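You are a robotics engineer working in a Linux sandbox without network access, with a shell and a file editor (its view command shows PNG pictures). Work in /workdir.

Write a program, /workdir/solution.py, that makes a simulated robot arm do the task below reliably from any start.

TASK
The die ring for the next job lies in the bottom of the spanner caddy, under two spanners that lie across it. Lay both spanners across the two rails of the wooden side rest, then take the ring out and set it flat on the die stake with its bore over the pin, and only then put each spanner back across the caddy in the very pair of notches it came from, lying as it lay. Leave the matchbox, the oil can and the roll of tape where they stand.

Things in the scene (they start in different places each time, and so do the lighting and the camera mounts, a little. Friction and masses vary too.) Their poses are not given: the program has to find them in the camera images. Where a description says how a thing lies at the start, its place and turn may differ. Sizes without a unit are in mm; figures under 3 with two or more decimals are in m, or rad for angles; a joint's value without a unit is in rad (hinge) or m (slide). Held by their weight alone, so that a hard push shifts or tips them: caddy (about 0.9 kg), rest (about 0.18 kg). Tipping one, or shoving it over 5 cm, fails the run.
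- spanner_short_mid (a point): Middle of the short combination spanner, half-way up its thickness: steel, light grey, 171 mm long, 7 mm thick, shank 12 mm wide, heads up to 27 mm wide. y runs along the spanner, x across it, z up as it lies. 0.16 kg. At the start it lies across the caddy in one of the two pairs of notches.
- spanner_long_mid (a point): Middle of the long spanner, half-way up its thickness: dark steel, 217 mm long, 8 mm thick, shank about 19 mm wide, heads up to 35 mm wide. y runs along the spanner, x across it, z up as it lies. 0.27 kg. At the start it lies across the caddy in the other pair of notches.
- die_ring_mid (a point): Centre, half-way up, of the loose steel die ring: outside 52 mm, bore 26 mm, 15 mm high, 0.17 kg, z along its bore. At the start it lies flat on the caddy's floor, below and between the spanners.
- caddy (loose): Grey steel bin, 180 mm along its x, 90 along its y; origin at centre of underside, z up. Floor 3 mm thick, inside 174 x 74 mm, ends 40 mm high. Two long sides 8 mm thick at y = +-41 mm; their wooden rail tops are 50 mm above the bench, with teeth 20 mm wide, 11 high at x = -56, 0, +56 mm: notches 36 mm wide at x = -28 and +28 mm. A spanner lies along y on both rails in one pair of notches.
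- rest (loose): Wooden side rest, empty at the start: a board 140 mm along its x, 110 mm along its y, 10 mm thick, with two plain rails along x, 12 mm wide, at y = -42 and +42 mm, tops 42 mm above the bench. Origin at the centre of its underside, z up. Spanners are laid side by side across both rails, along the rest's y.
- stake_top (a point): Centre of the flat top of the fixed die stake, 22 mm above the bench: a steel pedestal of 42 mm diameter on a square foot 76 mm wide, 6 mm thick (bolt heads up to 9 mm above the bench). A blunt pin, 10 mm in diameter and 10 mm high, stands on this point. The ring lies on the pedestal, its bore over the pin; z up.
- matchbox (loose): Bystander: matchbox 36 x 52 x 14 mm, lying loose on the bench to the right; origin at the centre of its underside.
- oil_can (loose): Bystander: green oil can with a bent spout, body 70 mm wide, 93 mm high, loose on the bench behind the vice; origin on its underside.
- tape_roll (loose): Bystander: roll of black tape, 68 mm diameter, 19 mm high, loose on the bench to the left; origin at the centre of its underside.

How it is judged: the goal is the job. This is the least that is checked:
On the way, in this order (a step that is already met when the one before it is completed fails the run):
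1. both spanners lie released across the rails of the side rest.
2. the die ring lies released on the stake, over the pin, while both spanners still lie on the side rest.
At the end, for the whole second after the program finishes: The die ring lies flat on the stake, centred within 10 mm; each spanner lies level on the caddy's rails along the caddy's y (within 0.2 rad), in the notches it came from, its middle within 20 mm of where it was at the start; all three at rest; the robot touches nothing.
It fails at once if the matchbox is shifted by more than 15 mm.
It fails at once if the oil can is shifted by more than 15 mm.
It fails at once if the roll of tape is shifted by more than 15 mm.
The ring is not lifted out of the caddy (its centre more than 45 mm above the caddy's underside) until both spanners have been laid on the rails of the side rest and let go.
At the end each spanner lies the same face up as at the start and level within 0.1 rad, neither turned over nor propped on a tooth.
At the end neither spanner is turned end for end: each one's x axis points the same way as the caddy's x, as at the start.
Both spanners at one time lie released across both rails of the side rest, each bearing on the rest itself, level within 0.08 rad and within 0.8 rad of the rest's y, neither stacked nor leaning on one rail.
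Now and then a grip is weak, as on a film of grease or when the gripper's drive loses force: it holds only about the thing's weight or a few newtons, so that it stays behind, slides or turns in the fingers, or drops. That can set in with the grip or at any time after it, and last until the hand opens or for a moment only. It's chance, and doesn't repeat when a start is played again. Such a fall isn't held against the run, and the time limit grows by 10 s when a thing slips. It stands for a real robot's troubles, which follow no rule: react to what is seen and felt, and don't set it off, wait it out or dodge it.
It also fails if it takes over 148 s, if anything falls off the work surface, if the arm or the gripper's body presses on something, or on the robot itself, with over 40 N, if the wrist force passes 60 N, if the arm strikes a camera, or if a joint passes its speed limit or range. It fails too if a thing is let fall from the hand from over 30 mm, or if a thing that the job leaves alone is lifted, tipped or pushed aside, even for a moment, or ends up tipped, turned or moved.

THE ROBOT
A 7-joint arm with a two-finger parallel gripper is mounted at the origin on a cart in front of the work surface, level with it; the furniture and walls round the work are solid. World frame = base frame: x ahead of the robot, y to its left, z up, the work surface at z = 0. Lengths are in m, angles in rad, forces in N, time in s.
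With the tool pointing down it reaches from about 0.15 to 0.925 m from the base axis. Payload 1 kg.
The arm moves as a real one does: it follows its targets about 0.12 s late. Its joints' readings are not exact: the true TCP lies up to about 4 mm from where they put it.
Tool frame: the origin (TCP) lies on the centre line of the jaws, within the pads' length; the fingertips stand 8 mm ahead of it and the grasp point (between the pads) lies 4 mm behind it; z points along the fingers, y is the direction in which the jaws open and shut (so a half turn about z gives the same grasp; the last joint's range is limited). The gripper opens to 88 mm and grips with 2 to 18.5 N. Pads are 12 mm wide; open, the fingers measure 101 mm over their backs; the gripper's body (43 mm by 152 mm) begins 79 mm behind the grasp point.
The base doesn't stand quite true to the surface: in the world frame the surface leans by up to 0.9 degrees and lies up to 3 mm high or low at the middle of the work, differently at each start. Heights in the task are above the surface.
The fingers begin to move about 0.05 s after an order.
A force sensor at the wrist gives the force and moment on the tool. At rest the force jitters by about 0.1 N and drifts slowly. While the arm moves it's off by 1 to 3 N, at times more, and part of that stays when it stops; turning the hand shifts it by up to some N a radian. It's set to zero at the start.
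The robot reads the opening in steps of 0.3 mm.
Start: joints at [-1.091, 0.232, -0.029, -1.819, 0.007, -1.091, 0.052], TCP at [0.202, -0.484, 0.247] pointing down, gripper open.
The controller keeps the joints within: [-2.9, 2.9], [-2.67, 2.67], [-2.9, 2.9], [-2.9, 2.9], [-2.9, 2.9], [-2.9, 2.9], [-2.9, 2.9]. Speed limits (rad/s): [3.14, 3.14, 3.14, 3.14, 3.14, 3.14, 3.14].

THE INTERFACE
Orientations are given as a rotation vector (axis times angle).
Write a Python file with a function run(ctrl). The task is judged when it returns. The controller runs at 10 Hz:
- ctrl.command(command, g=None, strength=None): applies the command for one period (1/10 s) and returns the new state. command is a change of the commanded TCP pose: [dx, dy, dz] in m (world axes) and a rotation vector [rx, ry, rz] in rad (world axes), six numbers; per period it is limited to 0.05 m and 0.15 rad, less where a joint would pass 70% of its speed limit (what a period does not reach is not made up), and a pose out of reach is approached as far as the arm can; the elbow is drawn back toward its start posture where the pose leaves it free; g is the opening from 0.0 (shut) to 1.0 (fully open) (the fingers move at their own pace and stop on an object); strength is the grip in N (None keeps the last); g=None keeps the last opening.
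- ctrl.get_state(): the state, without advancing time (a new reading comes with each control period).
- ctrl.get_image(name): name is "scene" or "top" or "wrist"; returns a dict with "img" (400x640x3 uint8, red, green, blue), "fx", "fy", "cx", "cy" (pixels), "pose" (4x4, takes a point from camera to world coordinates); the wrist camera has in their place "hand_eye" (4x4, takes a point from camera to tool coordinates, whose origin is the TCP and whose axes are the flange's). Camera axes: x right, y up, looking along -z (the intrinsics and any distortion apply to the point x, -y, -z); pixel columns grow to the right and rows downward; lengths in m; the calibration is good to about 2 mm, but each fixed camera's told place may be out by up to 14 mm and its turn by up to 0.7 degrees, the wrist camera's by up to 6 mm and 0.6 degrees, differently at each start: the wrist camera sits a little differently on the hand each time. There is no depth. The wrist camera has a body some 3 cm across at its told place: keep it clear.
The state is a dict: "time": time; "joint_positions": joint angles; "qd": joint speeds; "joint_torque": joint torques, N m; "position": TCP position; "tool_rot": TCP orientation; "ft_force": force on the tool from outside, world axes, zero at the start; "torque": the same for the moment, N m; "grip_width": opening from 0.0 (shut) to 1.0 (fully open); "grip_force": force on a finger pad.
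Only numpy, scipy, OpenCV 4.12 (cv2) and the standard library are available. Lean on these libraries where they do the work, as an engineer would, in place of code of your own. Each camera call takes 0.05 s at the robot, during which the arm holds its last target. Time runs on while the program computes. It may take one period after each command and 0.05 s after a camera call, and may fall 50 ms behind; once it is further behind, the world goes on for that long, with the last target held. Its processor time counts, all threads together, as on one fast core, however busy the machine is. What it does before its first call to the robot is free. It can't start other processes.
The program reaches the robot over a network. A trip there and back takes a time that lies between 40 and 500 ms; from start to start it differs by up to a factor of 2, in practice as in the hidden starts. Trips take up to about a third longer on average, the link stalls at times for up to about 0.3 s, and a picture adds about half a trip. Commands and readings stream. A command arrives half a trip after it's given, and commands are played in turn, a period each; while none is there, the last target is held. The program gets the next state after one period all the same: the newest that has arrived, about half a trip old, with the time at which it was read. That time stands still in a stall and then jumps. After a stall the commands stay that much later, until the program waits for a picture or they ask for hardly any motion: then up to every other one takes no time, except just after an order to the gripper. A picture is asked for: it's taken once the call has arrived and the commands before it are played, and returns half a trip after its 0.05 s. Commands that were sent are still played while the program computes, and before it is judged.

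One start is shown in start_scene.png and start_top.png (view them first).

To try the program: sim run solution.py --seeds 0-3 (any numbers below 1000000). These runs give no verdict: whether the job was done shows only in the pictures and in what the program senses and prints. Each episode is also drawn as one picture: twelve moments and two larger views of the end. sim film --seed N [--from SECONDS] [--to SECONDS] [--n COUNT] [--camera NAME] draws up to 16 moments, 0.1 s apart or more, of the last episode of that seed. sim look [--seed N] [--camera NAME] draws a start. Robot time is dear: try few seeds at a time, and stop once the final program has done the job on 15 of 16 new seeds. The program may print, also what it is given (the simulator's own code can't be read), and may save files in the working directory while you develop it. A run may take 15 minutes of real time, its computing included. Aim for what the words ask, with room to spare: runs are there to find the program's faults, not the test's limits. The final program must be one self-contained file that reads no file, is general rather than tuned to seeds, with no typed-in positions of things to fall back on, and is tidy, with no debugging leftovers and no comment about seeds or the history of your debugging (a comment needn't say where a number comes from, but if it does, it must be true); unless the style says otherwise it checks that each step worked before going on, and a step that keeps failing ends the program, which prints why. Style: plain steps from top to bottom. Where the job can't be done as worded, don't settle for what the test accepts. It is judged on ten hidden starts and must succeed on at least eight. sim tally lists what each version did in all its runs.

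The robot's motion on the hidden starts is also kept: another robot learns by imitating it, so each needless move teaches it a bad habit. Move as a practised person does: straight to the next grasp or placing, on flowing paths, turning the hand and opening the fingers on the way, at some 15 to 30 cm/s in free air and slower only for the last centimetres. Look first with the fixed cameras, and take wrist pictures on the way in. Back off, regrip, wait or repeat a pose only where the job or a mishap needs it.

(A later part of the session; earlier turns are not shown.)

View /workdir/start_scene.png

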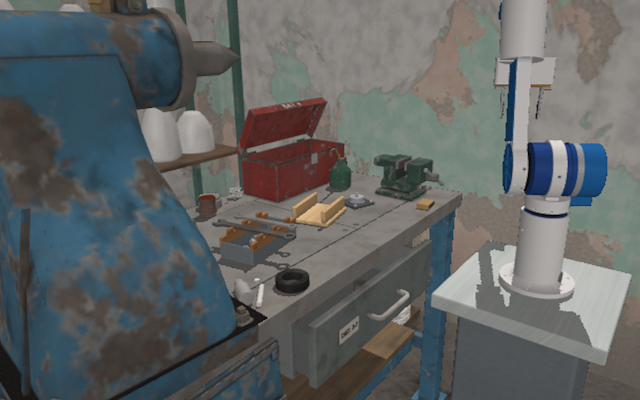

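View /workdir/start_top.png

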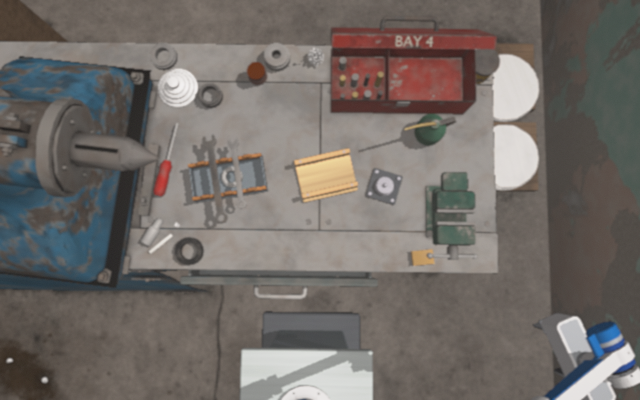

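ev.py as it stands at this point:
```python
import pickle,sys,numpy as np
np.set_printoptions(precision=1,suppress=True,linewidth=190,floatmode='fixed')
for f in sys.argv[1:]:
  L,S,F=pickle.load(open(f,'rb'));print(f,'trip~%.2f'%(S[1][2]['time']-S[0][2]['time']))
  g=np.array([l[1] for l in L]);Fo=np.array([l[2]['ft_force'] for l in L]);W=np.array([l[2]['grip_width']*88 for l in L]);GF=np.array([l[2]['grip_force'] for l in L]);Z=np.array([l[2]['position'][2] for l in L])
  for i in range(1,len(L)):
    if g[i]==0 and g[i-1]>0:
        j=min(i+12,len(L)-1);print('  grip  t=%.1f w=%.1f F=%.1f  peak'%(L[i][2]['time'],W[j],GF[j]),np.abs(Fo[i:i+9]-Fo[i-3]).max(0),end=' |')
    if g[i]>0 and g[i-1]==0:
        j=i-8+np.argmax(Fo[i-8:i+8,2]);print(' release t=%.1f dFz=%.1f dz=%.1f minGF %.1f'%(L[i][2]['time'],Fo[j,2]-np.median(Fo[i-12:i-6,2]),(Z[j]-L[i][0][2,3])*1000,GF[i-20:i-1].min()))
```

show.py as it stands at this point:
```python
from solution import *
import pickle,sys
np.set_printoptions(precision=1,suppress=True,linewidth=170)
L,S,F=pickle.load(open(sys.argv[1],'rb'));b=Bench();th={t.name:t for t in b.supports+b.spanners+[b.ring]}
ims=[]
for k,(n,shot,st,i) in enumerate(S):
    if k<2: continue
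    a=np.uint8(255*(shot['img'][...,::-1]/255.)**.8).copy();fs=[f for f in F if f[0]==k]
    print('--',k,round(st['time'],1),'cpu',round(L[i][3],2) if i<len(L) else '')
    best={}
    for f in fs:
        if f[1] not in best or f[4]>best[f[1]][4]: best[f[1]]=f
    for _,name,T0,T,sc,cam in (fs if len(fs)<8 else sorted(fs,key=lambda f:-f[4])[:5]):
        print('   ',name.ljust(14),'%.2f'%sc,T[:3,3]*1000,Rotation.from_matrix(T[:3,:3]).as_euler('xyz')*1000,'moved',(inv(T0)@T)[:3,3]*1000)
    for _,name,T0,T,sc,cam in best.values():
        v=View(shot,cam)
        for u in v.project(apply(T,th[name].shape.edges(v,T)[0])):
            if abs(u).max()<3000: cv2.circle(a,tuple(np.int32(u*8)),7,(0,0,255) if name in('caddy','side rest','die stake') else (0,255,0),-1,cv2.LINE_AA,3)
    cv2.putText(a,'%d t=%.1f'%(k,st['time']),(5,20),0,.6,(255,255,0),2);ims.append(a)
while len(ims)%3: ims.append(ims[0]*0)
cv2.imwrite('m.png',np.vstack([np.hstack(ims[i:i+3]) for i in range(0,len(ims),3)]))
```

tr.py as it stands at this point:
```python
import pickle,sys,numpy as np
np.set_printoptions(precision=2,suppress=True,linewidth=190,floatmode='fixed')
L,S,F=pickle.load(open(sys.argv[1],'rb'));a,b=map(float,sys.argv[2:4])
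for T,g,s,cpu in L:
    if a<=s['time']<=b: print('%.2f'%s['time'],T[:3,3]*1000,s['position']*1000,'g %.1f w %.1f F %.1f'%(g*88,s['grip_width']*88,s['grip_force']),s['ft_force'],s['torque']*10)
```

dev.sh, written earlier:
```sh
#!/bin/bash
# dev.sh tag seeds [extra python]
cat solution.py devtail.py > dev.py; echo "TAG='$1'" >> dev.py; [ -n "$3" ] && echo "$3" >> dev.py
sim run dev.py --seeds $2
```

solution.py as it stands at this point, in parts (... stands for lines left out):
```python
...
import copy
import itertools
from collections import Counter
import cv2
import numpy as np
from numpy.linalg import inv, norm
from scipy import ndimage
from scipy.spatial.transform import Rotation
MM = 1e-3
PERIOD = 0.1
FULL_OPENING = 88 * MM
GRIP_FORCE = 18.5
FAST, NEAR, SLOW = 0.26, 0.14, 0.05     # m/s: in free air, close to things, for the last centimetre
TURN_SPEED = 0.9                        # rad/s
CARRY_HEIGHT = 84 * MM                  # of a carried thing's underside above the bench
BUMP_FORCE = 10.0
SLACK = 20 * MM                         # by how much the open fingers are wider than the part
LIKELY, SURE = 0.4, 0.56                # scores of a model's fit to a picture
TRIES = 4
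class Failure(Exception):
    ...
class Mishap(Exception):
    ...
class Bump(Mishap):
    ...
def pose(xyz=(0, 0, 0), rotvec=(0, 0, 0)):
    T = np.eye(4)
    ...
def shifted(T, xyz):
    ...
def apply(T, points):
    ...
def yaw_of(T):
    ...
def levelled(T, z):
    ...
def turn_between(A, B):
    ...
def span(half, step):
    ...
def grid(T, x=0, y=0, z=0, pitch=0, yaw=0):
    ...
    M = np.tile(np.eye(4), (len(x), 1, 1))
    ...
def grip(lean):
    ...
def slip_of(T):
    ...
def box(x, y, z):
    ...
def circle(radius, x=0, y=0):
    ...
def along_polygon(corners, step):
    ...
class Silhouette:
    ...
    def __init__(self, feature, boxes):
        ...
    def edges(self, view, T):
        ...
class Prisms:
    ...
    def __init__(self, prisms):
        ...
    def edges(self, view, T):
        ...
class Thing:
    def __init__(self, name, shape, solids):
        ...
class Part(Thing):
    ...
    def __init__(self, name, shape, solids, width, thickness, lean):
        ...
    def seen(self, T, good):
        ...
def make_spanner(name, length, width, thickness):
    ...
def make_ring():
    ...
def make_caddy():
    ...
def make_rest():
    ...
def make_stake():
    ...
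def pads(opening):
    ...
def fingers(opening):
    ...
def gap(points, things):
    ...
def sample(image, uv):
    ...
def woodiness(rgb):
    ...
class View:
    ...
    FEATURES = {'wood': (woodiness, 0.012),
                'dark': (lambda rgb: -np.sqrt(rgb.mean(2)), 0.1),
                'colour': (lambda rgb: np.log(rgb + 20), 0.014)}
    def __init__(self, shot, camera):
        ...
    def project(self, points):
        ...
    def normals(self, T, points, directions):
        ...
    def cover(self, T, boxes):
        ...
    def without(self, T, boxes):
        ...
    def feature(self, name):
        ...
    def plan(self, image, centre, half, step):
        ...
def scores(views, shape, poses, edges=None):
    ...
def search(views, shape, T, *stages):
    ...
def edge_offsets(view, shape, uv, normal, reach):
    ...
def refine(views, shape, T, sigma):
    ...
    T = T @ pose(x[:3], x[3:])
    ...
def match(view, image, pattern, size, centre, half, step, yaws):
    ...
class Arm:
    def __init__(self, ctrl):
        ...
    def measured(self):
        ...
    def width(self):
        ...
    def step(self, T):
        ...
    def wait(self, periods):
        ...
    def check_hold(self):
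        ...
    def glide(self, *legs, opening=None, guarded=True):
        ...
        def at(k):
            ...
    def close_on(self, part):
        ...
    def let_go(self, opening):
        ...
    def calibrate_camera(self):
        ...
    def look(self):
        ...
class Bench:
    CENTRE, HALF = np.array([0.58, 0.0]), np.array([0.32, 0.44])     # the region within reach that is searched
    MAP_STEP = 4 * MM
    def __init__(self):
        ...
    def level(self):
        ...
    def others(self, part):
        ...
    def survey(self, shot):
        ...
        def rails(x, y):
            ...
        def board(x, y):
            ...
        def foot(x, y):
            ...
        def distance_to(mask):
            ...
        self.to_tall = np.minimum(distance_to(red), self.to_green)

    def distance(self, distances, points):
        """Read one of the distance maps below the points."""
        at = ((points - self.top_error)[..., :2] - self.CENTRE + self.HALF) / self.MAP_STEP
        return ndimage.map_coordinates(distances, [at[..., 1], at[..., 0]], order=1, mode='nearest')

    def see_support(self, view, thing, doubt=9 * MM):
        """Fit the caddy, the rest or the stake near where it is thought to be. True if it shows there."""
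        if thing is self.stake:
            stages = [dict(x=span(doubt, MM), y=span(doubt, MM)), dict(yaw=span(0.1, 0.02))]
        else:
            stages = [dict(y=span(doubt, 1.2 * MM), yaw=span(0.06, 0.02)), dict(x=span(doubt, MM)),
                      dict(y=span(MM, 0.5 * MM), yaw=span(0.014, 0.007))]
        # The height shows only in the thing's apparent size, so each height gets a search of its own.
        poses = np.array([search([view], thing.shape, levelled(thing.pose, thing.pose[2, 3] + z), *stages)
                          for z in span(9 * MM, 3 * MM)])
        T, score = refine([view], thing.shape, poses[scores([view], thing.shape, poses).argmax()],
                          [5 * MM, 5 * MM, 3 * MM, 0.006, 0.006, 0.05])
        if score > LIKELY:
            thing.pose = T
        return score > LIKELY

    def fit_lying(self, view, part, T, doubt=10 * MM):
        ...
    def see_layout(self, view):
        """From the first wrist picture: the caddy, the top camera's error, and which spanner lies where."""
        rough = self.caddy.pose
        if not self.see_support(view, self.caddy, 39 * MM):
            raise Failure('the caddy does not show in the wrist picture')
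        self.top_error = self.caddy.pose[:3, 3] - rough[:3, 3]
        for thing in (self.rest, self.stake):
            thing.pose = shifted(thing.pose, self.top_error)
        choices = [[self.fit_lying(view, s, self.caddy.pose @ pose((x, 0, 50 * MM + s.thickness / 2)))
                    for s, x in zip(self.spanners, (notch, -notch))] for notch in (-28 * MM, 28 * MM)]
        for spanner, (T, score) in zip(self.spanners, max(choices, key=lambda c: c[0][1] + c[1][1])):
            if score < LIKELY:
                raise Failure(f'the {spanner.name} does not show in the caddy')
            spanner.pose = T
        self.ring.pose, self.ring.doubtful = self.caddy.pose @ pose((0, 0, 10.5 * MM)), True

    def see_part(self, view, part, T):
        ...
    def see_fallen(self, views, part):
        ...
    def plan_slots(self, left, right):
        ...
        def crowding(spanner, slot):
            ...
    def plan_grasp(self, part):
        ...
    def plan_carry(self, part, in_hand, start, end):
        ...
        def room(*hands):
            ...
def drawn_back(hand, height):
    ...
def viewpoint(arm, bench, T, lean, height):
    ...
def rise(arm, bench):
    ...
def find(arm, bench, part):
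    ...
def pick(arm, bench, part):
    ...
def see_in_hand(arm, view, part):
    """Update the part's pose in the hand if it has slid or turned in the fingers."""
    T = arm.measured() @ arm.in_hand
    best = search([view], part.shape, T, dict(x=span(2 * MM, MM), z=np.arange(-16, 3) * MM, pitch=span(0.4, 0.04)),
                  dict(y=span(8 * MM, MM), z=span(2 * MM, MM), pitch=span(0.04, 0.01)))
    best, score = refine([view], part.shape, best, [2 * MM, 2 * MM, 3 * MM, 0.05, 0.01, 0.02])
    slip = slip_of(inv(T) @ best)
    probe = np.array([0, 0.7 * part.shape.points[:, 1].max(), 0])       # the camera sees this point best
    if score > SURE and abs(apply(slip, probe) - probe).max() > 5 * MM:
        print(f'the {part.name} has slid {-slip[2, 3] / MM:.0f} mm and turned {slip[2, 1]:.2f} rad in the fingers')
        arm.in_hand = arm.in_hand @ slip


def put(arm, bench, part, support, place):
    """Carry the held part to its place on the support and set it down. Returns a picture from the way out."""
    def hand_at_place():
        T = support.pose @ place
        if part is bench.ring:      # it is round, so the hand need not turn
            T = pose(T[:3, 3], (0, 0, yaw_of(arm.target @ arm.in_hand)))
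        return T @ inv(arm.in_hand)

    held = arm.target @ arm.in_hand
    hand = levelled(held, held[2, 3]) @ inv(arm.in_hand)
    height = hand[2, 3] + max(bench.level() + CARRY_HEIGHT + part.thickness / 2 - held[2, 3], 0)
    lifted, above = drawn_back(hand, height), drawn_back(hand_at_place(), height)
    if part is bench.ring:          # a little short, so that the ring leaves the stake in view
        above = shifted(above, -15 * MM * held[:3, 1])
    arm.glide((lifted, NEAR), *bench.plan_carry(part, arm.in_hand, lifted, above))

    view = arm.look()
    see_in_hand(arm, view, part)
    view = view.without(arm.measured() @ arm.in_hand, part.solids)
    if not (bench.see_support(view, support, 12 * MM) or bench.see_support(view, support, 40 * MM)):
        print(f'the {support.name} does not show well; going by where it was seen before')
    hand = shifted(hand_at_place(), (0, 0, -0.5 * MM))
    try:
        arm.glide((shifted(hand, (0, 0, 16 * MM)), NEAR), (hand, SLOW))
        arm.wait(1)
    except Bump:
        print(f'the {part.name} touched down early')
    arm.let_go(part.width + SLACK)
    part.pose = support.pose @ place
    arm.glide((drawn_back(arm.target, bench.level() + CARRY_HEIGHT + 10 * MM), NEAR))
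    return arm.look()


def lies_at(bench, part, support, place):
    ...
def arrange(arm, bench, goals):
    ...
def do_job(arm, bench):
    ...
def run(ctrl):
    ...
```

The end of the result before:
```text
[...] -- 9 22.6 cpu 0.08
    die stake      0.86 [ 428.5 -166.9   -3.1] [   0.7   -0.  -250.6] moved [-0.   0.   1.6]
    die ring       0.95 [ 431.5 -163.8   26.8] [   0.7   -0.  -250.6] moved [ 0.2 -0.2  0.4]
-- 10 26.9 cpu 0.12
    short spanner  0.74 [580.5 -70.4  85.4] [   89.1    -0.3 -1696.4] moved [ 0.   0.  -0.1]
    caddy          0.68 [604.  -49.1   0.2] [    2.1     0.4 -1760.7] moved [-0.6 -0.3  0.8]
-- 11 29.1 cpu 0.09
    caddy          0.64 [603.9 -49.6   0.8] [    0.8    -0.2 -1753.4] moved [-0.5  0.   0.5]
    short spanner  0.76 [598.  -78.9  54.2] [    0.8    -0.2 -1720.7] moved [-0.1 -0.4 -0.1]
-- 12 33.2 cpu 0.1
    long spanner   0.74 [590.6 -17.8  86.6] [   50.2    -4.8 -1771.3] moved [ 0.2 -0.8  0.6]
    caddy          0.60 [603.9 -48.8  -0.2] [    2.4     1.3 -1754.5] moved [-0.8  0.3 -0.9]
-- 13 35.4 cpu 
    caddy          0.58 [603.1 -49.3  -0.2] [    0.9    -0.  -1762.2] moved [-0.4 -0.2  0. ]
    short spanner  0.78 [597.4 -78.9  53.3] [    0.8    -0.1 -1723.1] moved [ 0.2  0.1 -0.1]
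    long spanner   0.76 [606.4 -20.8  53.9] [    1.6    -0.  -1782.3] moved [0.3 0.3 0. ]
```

```bash
cd /workdir; python3 - <<'E'
s=open('solution.py').read()
def rep(a,b):
    global s
    assert s.count(a)==1,(s.count(a),a); s=s.replace(a,b)
rep("""                          [5 * MM, 5 * MM, 3 * MM, 0.006, 0.006, 0.05])
        if score > LIKELY:
            thing.pose = T
        return score > LIKELY
""","""                          [5 * MM, 5 * MM, 5 * MM, 0.006, 0.006, 0.05])
        if score < 0.5 and doubt < WIDE:
            return self.see_support(view, thing, WIDE)
        if score > LIKELY:
            thing.pose = T
        return score > LIKELY
""")
rep("doubt=9 * MM):\n        \"\"\"Fit the caddy","doubt=12 * MM):\n        \"\"\"Fit the caddy")
rep("self.caddy, 39 * MM)","self.caddy, WIDE)")
rep("TRIES = 4\n","WIDE = 42 * MM                          # how far a wide search for the caddy, rest or stake goes\nTRIES = 4\n")
rep("if not (bench.see_support(view, support, 12 * MM) or bench.see_support(view, support, 40 * MM)):","if not bench.see_support(view, support):")
rep("""    best = search([view], part.shape, T, dict(x=span(2 * MM, MM), z=np.arange(-16, 3) * MM, pitch=span(0.4, 0.04)),
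                  dict(y=span(8 * MM, MM), z=span(2 * MM, MM), pitch=span(0.04, 0.01)))
""","""    best = search([view], part.shape, T,
                  dict(y=span(7.5 * MM, 1.5 * MM), z=np.arange(-16, 3, 2) * MM, pitch=span(0.4, 0.05)),
                  dict(x=span(2 * MM, MM), y=span(MM, MM), z=span(2 * MM, MM), pitch=span(0.04, 0.02)))
""")
open('solution.py','w').write(s)
E
./dev.sh c 10,18,24,29; python3 ev.py d/r_c_*
```

```text
seed 10: ran (38.36 s, 1.01 s of it while the program computed)
  peaks (forces smoothed over 0.04 s; joint_speed as a share of its limit): {'wrist_N': 5.99, 'joint_speed': 0.47}
  printed:
    16.3 s: both spanners lie on the rest
    23.9 s: the ring lies on the stake
    the short spanner has slid 11 mm and turned 0.05 rad in the fingers
    37.0 s: both spanners are back in their notches
      die ring: 0.6 mm from its place
      short spanner: 5.5 mm from its place
      long spanner: 1.8 mm from its place
    /workdir/d/r_c_024_412.pkl
seed 18: ran (38.07 s, 1.37 s of it while the program computed)
  peaks (forces smoothed over 0.04 s; joint_speed as a share of its limit): {'wrist_N': 9.86, 'joint_speed': 0.25}
  printed:
    15.8 s: both spanners lie on the rest
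    23.4 s: the ring lies on the stake
    36.6 s: both spanners are back in their notches
      die ring: 1.1 mm from its place
      long spanner: 0.8 mm from its place
      short spanner: 0.3 mm from its place
    /workdir/d/r_c_545_408.pkl
seed 24: ran (36.29 s, 1.35 s of it while the program computed)
  peaks (forces smoothed over 0.04 s; joint_speed as a share of its limit): {'wrist_N': 4.79, 'joint_speed': 0.46}
  printed:
    15.0 s: both spanners lie on the rest
    22.7 s: the ring lies on the stake
    the short spanner has slid 10 mm and turned 0.25 rad in the fingers
    34.9 s: both spanners are back in their notches
      die ring: 1.6 mm from its place
      short spanner: 4.8 mm from its place
      long spanner: 2.9 mm from its place
    /workdir/d/r_c_805_357.pkl
seed 29: ran (36.44 s, 1.39 s of it while the program computed)
  peaks (forces smoothed over 0.04 s; joint_speed as a share of its limit): {'wrist_N': 3.41, 'joint_speed': 0.2}
  printed:
    15.4 s: both spanners lie on the rest
    22.6 s: the ring lies on the stake
    35.0 s: both spanners are back in their notches
      die ring: 0.7 mm from its place
      short spanner: 0.5 mm from its place
      long spanner: 0.4 mm from its place
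    /workdir/d/r_c_010_103.pkl
seed 10 drawn, picture: /workdir/pics/film_12_10.png
seed 18 drawn, picture: /workdir/pics/film_12_18.png
seed 24 drawn, picture: /workdir/pics/film_12_24.png
seed 29 drawn, picture: /workdir/pics/film_12_29.png
4 run
d/r_c_010_103.pkl trip~0.23
  grip  t=4.8 w=18.0 F=18.5  peak [0.9 1.6 2.8] | release t=7.8 dFz=2.8 dz=1.9 minGF 18.5
  grip  t=11.0 w=12.3 F=18.5  peak [1.1 0.6 1.6] | release t=14.1 dFz=1.5 dz=8.6 minGF 18.5
  grip  t=18.0 w=50.2 F=18.4  peak [1.3 0.4 2.6] | release t=21.4 dFz=3.5 dz=1.4 minGF 18.4
  grip  t=24.5 w=12.3 F=18.5  peak [1.2 1.4 2.1] | release t=27.6 dFz=1.5 dz=1.3 minGF 18.5
  grip  t=30.6 w=18.0 F=18.5  peak [0.8 0.4 4.4] | release t=33.7 dFz=2.7 dz=1.3 minGF 18.5
d/r_c_024_412.pkl trip~0.26
  grip  t=5.1 w=18.0 F=18.5  peak [0.5 0.6 1.2] | release t=8.9 dFz=2.4 dz=1.7 minGF 18.5
  grip  t=11.9 w=12.3 F=18.5  peak [1.0 0.7 3.1] | release t=15.1 dFz=7.7 dz=3.1 minGF 18.5
  grip  t=18.9 w=50.5 F=18.5  peak [0.8 0.5 2.2] | release t=22.6 dFz=4.3 dz=1.3 minGF 18.5
  grip  t=25.8 w=12.3 F=18.5  peak [0.8 1.2 3.6] | release t=29.0 dFz=1.3 dz=0.4 minGF 18.5
  grip  t=32.1 w=18.0 F=18.5  peak [0.5 0.4 3.7] | release t=35.7 dFz=2.5 dz=2.8 minGF 18.5
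d/r_c_545_408.pkl trip~0.30
  grip  t=4.7 w=12.3 F=18.5  peak [0.6 0.5 2.2] | release t=7.9 dFz=4.2 dz=2.0 minGF 18.5
  grip  t=11.2 w=18.0 F=18.5  peak [0.6 1.0 3.6] | release t=14.5 dFz=5.2 dz=2.2 minGF 18.5
  grip  t=18.6 w=50.5 F=18.5  peak [1.1 0.6 2.9] | release t=22.0 dFz=10.3 dz=2.2 minGF 18.5
  grip  t=25.3 w=18.0 F=18.5  peak [1.3 0.6 4.5] | release t=28.6 dFz=3.0 dz=14.6 minGF 18.5
  grip  t=31.9 w=12.3 F=18.5  peak [0.9 3.2 3.4] | release t=35.3 dFz=2.1 dz=1.2 minGF 18.5
d/r_c_805_357.pkl trip~0.25
  grip  t=4.3 w=18.0 F=18.5  peak [1.0 0.8 2.4] | release t=7.5 dFz=6.5 dz=2.6 minGF 18.5
  grip  t=10.6 w=12.3 F=18.5  peak [0.9 0.7 2.9] | release t=13.8 dFz=2.1 dz=0.3 minGF 18.5
  grip  t=17.9 w=50.5 F=18.5  peak [0.9 0.7 2.3] | release t=21.4 dFz=5.5 dz=1.8 minGF 18.5
  grip  t=24.0 w=12.3 F=18.5  peak [2.0 0.9 3.1] | release t=27.3 dFz=2.5 dz=7.4 minGF 18.5
  grip  t=30.4 w=18.0 F=18.5  peak [1.8 1.0 3.4] | release t=33.6 dFz=4.2 dz=1.0 minGF 18.5
```

```bash
cd /workdir; python3 show.py d/r_c_805_357.pkl | tail -16; cp m.png m1.png; python3 show.py d/r_c_024_412.pkl | tail -16;python3 tr.py d/r_c_024_412.pkl 25.8 29.5;  python3 -c "
import cv2,numpy as np
cv2.imwrite('m.png',np.vstack([cv2.imread('m.png')[800:],cv2.imread('m1.png')[800:]]))"; python3 tr.py d/r_c_805_357.pkl 24 27.6
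```

View /workdir/m.png

```text
-- 9 22.7 cpu 0.07
    die stake      0.80 [540.7 123.4   0.5] [  0.6  -1.1 436.9] moved [-0.3 -0.3 -0. ]
    die ring       0.97 [542.2 123.6  30.4] [  1.2  -1.  436.9] moved [ 0.5 -0.5  0.4]
-- 10 26.1 cpu 0.08
    short spanner  0.73 [517.7 -96.5  78.2] [  252.8     0.7 -1613.2] moved [-0.2  0.4 -0.8]
    caddy          0.66 [538.1 -65.9   0.2] [    1.1    -0.3 -1567.1] moved [-0.2 -0.1  0.7]
-- 11 28.4 cpu 0.11
    caddy          0.75 [538.1 -67.2   0.1] [    2.9     1.2 -1574.4] moved [ 0.3 -0.  -0.1]
    short spanner  0.72 [539.6 -96.9  53.6] [    2.5     1.3 -1612.2] moved [ 0.1 -0.1 -0. ]
-- 12 32.6 cpu 0.13
    long spanner   0.83 [520.1 -41.2  88.8] [   51.8     0.5 -1556.3] moved [ 0.   0.5 -0.3]
    caddy          0.61 [538.2 -66.2  -2. ] [    2.7    -0.6 -1577.8] moved [-0.   0.1  0.9]
-- 13 34.9 cpu 
    caddy          0.61 [537.4 -67.5  -1.2] [    2.7     2.3 -1576.5] moved [-0.7 -0.1  0.8]
    short spanner  0.75 [538.6 -97.6  52.1] [    2.4     2.3 -1613.7] moved [ 0.3 -0.3 -0.1]
    long spanner   0.80 [541.1 -40.2  52.8] [    3.      2.2 -1562.7] moved [-0.2 -0.2 -0. ]
-- 9 23.9 cpu 0.06
    die stake      0.76 [428.9 100.    1.9] [ 0.8 -0.  69.7] moved [0.2 0.  0.2]
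    die ring       0.90 [428.9 100.6  31.8] [ 1.2  0.  69.7] moved [ 0.1 -0.4  0.4]
-- 10 28.0 cpu 0.12
    short spanner  0.69 [686.1  75.7  77.9] [   55.4    -1.  -1827.2] moved [-0.4 -0.7  1.3]
    caddy          0.74 [687.7  46.6  -1. ] [    1.6     1.9 -1788.9] moved [-0.4  0.4 -0.9]
-- 11 30.2 cpu 0.1
    caddy          0.68 [687.1  49.1  -1.4] [    3.1    -0.2 -1789.8] moved [-0.3  0.1 -0.4]
    short spanner  0.73 [692.   75.8  52. ] [    3.1    -0.  -1832.1] moved [ 0.2 -0.6 -0.1]
-- 12 34.6 cpu 0.1
    long spanner   0.74 [659.8  25.3  83.9] [  103.2    -0.7 -1808.3] moved [0.1 0.4 0. ]
    caddy          0.67 [688.2  47.   -0.1] [    1.2     0.5 -1789.7] moved [-0.2 -0.1  1.3]
-- 13 37.0 cpu 
    caddy          0.63 [687.9  49.1  -0.5] [    1.4     0.2 -1786. ] moved [ 0.   0.4 -0.4]
    short spanner  0.70 [691.2  75.9  53. ] [    1.3     0.2 -1836.1] moved [-0.4 -0.2  0. ]
    long spanner   0.77 [678.7  21.3  53.4] [    1.4     0.2 -1806.1] moved [ 0.  -1.1 -0. ]
25.90 [ 592.24 -124.89   37.40] [ 592.26 -124.68   38.30] g 0.0 w 23.3 F 0.0 [ 0.31 -0.60 -0.07] [-0.26  1.41  0.12]
25.99 [ 592.24 -124.89   37.40] [ 592.51 -124.99   38.45] g 0.0 w 12.3 F 18.5 [ 0.48 -0.06 -0.61] [0.09 1.44 0.33]
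26.10 [ 592.24 -124.89   37.40] [ 592.48 -125.05   38.45] g 0.0 w 12.3 F 18.5 [ 0.38 -0.30 -0.58] [0.04 1.45 0.22]
26.19 [ 591.96 -124.95   38.05] [ 592.42 -125.20   38.45] g 0.0 w 12.3 F 18.5 [ 0.55 -0.39 -0.41] [-0.01  1.48  0.42]
26.27 [ 589.72 -125.39   43.11] [ 591.74 -125.03   38.54] g 0.0 w 12.3 F 18.5 [-0.35 -0.58 -2.22] [-0.36  2.90  0.35]
26.27 [ 585.06 -126.33   53.67] [ 591.74 -125.03   38.54] g 0.0 w 12.3 F 18.5 [-0.35 -0.58 -2.22] [-0.36  2.90  0.35]
26.49 [ 579.32 -127.47   66.69] [ 586.16 -127.70   52.57] g 0.0 w 12.3 F 18.5 [ 0.25 -0.80 -1.80] [-0.59  2.33  0.15]
26.60 [ 575.31 -127.20   77.26] [ 582.33 -127.58   59.98] g 0.0 w 12.3 F 18.5 [ 1.05 -0.63 -2.37] [-0.33  2.76  0.14]
26.69 [ 578.19 -118.19   82.32] [ 578.36 -127.96   70.10] g 0.0 w 12.3 F 18.5 [ 0.48 -1.49 -1.36] [-0.73  2.76  0.19]
26.80 [588.59 -98.50  82.96] [ 577.65 -123.72   79.80] g 0.0 w 12.3 F 18.5 [ 0.28 -1.50 -1.27] [-1.03  2.53 -0.01]
26.89 [601.76 -74.17  82.96] [ 580.86 -112.67   82.48] g 0.0 w 12.3 F 18.5 [ 0.62 -1.70 -2.53] [-0.79  3.26  0.12]
27.00 [614.92 -49.84  82.96] [592.40 -91.11  84.29] g 0.0 w 12.3 F 18.5 [-0.49 -1.30 -1.51] [-0.34  2.68  0.03]
27.10 [628.08 -25.51  82.96] [605.22 -66.86  84.30] g 0.0 w 12.3 F 18.5 [ 0.07 -0.93 -2.31] [-0.09  2.52  0.17]
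27.20 [641.25  -1.18  82.96] [618.48 -42.07  84.13] g 0.0 w 12.3 F 18.5 [ 0.93 -0.30 -0.87] [0.09 2.33 0.35]
27.29 [654.41  23.15  82.96] [630.54 -19.47  83.99] g 0.0 w 12.3 F 18.5 [ 1.34  0.34 -0.75] [0.15 2.58 0.29]
27.39 [667.57  47.48  82.96] [643.66   5.04  83.86] g 0.0 w 12.3 F 18.5 [ 0.03 -0.34 -3.12] [0.39 2.51 0.22]
27.49 [678.26  67.23  82.96] [656.80  29.47  83.77] g 0.0 w 12.3 F 18.5 [ 0.37 -0.30 -0.88] [0.43 2.51 0.44]
27.59 [683.38  76.69  82.96] [669.15  52.62  83.76] g 0.0 w 12.3 F 18.5 [-0.07 -0.70 -1.30] [0.87 2.34 0.20]
27.69 [684.03  77.90  82.96] [678.13  70.27  83.66] g 0.0 w 12.3 F 18.5 [-0.09 -0.55 -1.14] [1.08 2.38 0.55]
27.79 [684.03  77.90  82.96] [682.04  78.50  83.55] g 0.0 w 12.3 F 18.5 [ 0.10  0.53 -1.44] [1.14 2.50 0.53]
28.25 [684.03  77.90  82.96] [683.81  76.55  83.90] g 0.0 w 12.3 F 18.5 [ 0.05 -0.41 -1.54] [0.64 2.75 0.24]
28.35 [684.78  77.65  82.34] [684.42  76.89  83.62] g 0.0 w 12.3 F 18.5 [ 0.10 -0.55 -1.98] [0.80 2.51 0.14]
28.45 [689.18  76.20  78.33] [686.27  76.76  81.81] g 0.0 w 12.3 F 18.5 [ 0.23 -0.70 -1.61] [0.70 2.51 0.24]
28.55 [693.58  74.74  72.01] [690.71  75.84  77.98] g 0.0 w 12.3 F 18.5 [ 0.46 -0.33 -1.51] [0.80 2.52 0.18]
28.65 [694.34  74.49  66.41] [694.40  74.30  72.31] g 0.0 w 12.3 F 18.5 [ 0.33 -0.23 -2.34] [0.57 2.01 0.17]
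28.74 [694.34  74.49  61.43] [694.60  73.27  66.71] g 0.0 w 12.3 F 18.5 [-0.29 -0.82 -2.09] [ 0.45  2.71 -0.04]
28.85 [694.34  74.49  58.76] [695.46  73.74  62.44] g 0.0 w 12.3 F 18.5 [ 0.38 -0.77 -2.02] [0.56 2.17 0.27]
28.94 [694.34  74.49  58.41] [694.98  74.08  60.12] g 0.0 w 12.3 F 18.5 [ 0.26 -0.33 -2.04] [0.77 2.35 0.10]
29.04 [694.34  74.49  58.41] [694.69  74.18  59.12] g 32.0 w 12.3 F 18.5 [ 0.12 -0.50 -1.99] [0.76 2.23 0.22]
29.15 [694.34  74.49  58.41] [695.05  74.05  58.84] g 32.0 w 21.0 F 0.0 [ 0.23 -0.49 -0.10] [0.38 1.12 0.13]
29.25 [694.34  74.49  58.41] [695.12  74.00  58.98] g 32.0 w 30.6 F 0.0 [ 0.03 -0.42 -0.12] [0.27 1.12 0.36]
29.35 [694.34  74.49  58.41] [694.86  74.02  59.04] g 32.0 w 31.9 F 0.0 [ 0.13 -0.47 -0.11] [0.33 1.06 0.21]
29.44 [694.04  74.57  59.18] [694.62  74.04  59.28] g 32.0 w 31.9 F 0.0 [ 0.23 -0.45 -0.30] [0.22 1.21 0.17]
24.04 [692.75  87.66  41.93] [691.22  86.86  44.39] g 0.0 w 31.9 F 0.0 [ 0.28  0.10 -0.46] [ 0.61  1.17 -0.10]
24.14 [692.75  87.66  41.93] [692.38  86.63  42.72] g 0.0 w 25.6 F 0.0 [-0.13 -0.15 -0.57] [0.46 1.26 0.00]
24.23 [692.75  87.66  41.93] [692.84  86.75  42.75] g 0.0 w 12.3 F 18.5 [-0.87 -0.22 -0.30] [ 0.38  1.96 -0.33]
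24.34 [692.75  87.66  41.93] [693.01  86.77  42.72] g 0.0 w 12.3 F 18.5 [-0.70 -0.24  1.96] [-0.07  1.00 -0.24]
24.43 [692.37  87.81  42.84] [693.10  86.77  42.71] g 0.0 w 12.3 F 18.5 [-1.10 -0.24  2.75] [-0.55  0.79 -0.26]
24.54 [689.59  88.97  49.58] [692.09  87.42  43.44] g 0.0 w 12.3 F 18.5 [ 0.15  0.06 -2.42] [1.12 2.52 0.15]
24.63 [684.41  91.12  62.15] [688.90  88.76  48.67] g 0.0 w 12.3 F 18.5 [ 0.05 -0.43 -2.76] [0.84 2.52 0.03]
24.73 [678.32  92.16  74.73] [684.31  91.68  60.46] g 0.0 w 12.3 F 18.5 [-0.36 -0.24 -1.64] [1.21 2.39 0.11]
24.84 [668.50  84.57  81.47] [678.24  91.38  74.35] g 0.0 w 12.3 F 18.5 [-0.08 -0.16 -1.33] [1.42 1.91 0.44]
24.94 [653.42  66.47  82.37] [668.03  82.44  81.75] g 0.0 w 12.3 F 18.5 [ 0.09 -0.12 -2.04] [1.46 2.08 0.28]
25.04 [635.30  43.97  82.37] [652.89  64.76  83.48] g 0.0 w 12.3 F 18.5 [ 0.09 -0.24 -0.93] [1.17 2.20 0.15]
25.14 [617.18  21.48  82.37] [634.81  42.54  83.37] g 0.0 w 12.3 F 18.5 [-0.63 -0.18 -1.46] [0.77 2.53 0.12]
25.23 [599.06  -1.02  82.37] [617.99  21.48  83.27] g 0.0 w 12.3 F 18.5 [-1.02 -0.27 -2.94] [ 0.65  2.55 -0.08]
25.34 [580.94 -23.51  82.37] [598.24  -3.12  83.15] g 0.0 w 12.3 F 18.5 [ 0.25 -0.23 -4.26] [0.58 2.68 0.03]
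25.44 [562.82 -46.00  82.37] [580.00 -25.68  82.99] g 0.0 w 12.3 F 18.5 [-0.37  0.19 -3.28] [0.38 2.61 0.06]
25.54 [544.70 -68.50  82.37] [561.73 -48.12  82.80] g 0.0 w 12.3 F 18.5 [ 0.60 -1.01 -1.57] [0.21 2.62 0.16]
25.64 [530.00 -86.76  82.37] [544.11 -69.52  82.71] g 0.0 w 12.3 F 18.5 [-1.27 -0.35 -1.73] [ 0.11  2.68 -0.10]
25.74 [522.95 -95.50  82.37] [530.23 -86.42  82.93] g 0.0 w 12.3 F 18.5 [-0.09 -0.42 -1.03] [-0.26  3.11 -0.09]
25.83 [522.06 -96.62  82.37] [523.37 -95.28  83.25] g 0.0 w 12.3 F 18.5 [-0.68 -0.30 -1.98] [-0.36  2.97 -0.21]
25.93 [522.06 -96.62  82.37] [521.39 -98.46  83.48] g 0.0 w 12.3 F 18.5 [-0.01 -0.31 -1.88] [-0.18  2.84 -0.08]
26.28 [522.06 -96.62  82.37] [521.96 -96.16  83.21] g 0.0 w 12.3 F 18.5 [ 0.20 -0.43 -2.15] [0.03 2.64 0.09]
26.39 [522.45 -96.63  82.17] [522.21 -96.57  82.96] g 0.0 w 12.3 F 18.5 [ 0.26 -0.29 -2.48] [0.16 2.67 0.07]
26.49 [525.38 -96.70  80.63] [522.23 -96.88  81.82] g 0.0 w 12.3 F 18.5 [-0.37  0.03 -2.34] [0.14 2.79 0.15]
26.59 [530.86 -96.84  77.77] [525.13 -97.07  79.91] g 0.0 w 12.3 F 18.5 [-0.42  0.71 -1.49] [0.12 2.51 0.01]
26.69 [536.34 -96.97  74.55] [531.39 -97.20  77.62] g 0.0 w 12.3 F 18.5 [ 0.27 -0.40 -1.09] [0.09 1.92 0.08]
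26.79 [539.28 -97.04  70.35] [538.03 -97.21  74.79] g 0.0 w 12.3 F 18.5 [ 0.82 -0.06 -1.82] [-0.01  1.21 -0.03]
26.88 [539.67 -97.05  65.17] [541.26 -97.13  70.92] g 0.0 w 12.3 F 18.5 [ 0.97 -0.05 -1.17] [0.01 0.82 0.05]
26.99 [539.67 -97.05  60.19] [540.39 -97.28  65.01] g 0.0 w 12.3 F 18.5 [-0.45  0.20 -1.54] [0.06 0.93 0.12]
27.09 [539.67 -97.05  57.52] [539.31 -97.47  60.51] g 0.0 w 12.3 F 18.5 [ 0.14 -0.27 -2.31] [0.04 1.08 0.23]
27.19 [539.67 -97.05  57.17] [539.17 -97.51  58.20] g 0.0 w 12.3 F 18.5 [-0.13 -0.19 -1.49] [0.00 0.45 0.20]
27.28 [539.67 -97.05  57.17] [539.66 -97.58  57.95] g 32.0 w 12.3 F 18.5 [ 0.38 -0.15 -1.00] [0.12 0.30 0.06]
27.39 [539.67 -97.05  57.17] [540.08 -97.67  58.16] g 32.0 w 20.0 F 0.0 [ 0.09 -0.10  0.10] [-0.15  0.61  0.08]
27.49 [539.67 -97.05  57.17] [540.20 -97.71  58.16] g 32.0 w 30.3 F 0.0 [ 0.13 -0.44 -0.27] [0.05 0.52 0.08]
27.59 [539.67 -97.05  57.17] [540.07 -97.66  57.94] g 32.0 w 31.9 F 0.0 [ 0.14 -0.12 -0.11] [-0.14  0.51  0.12]
```

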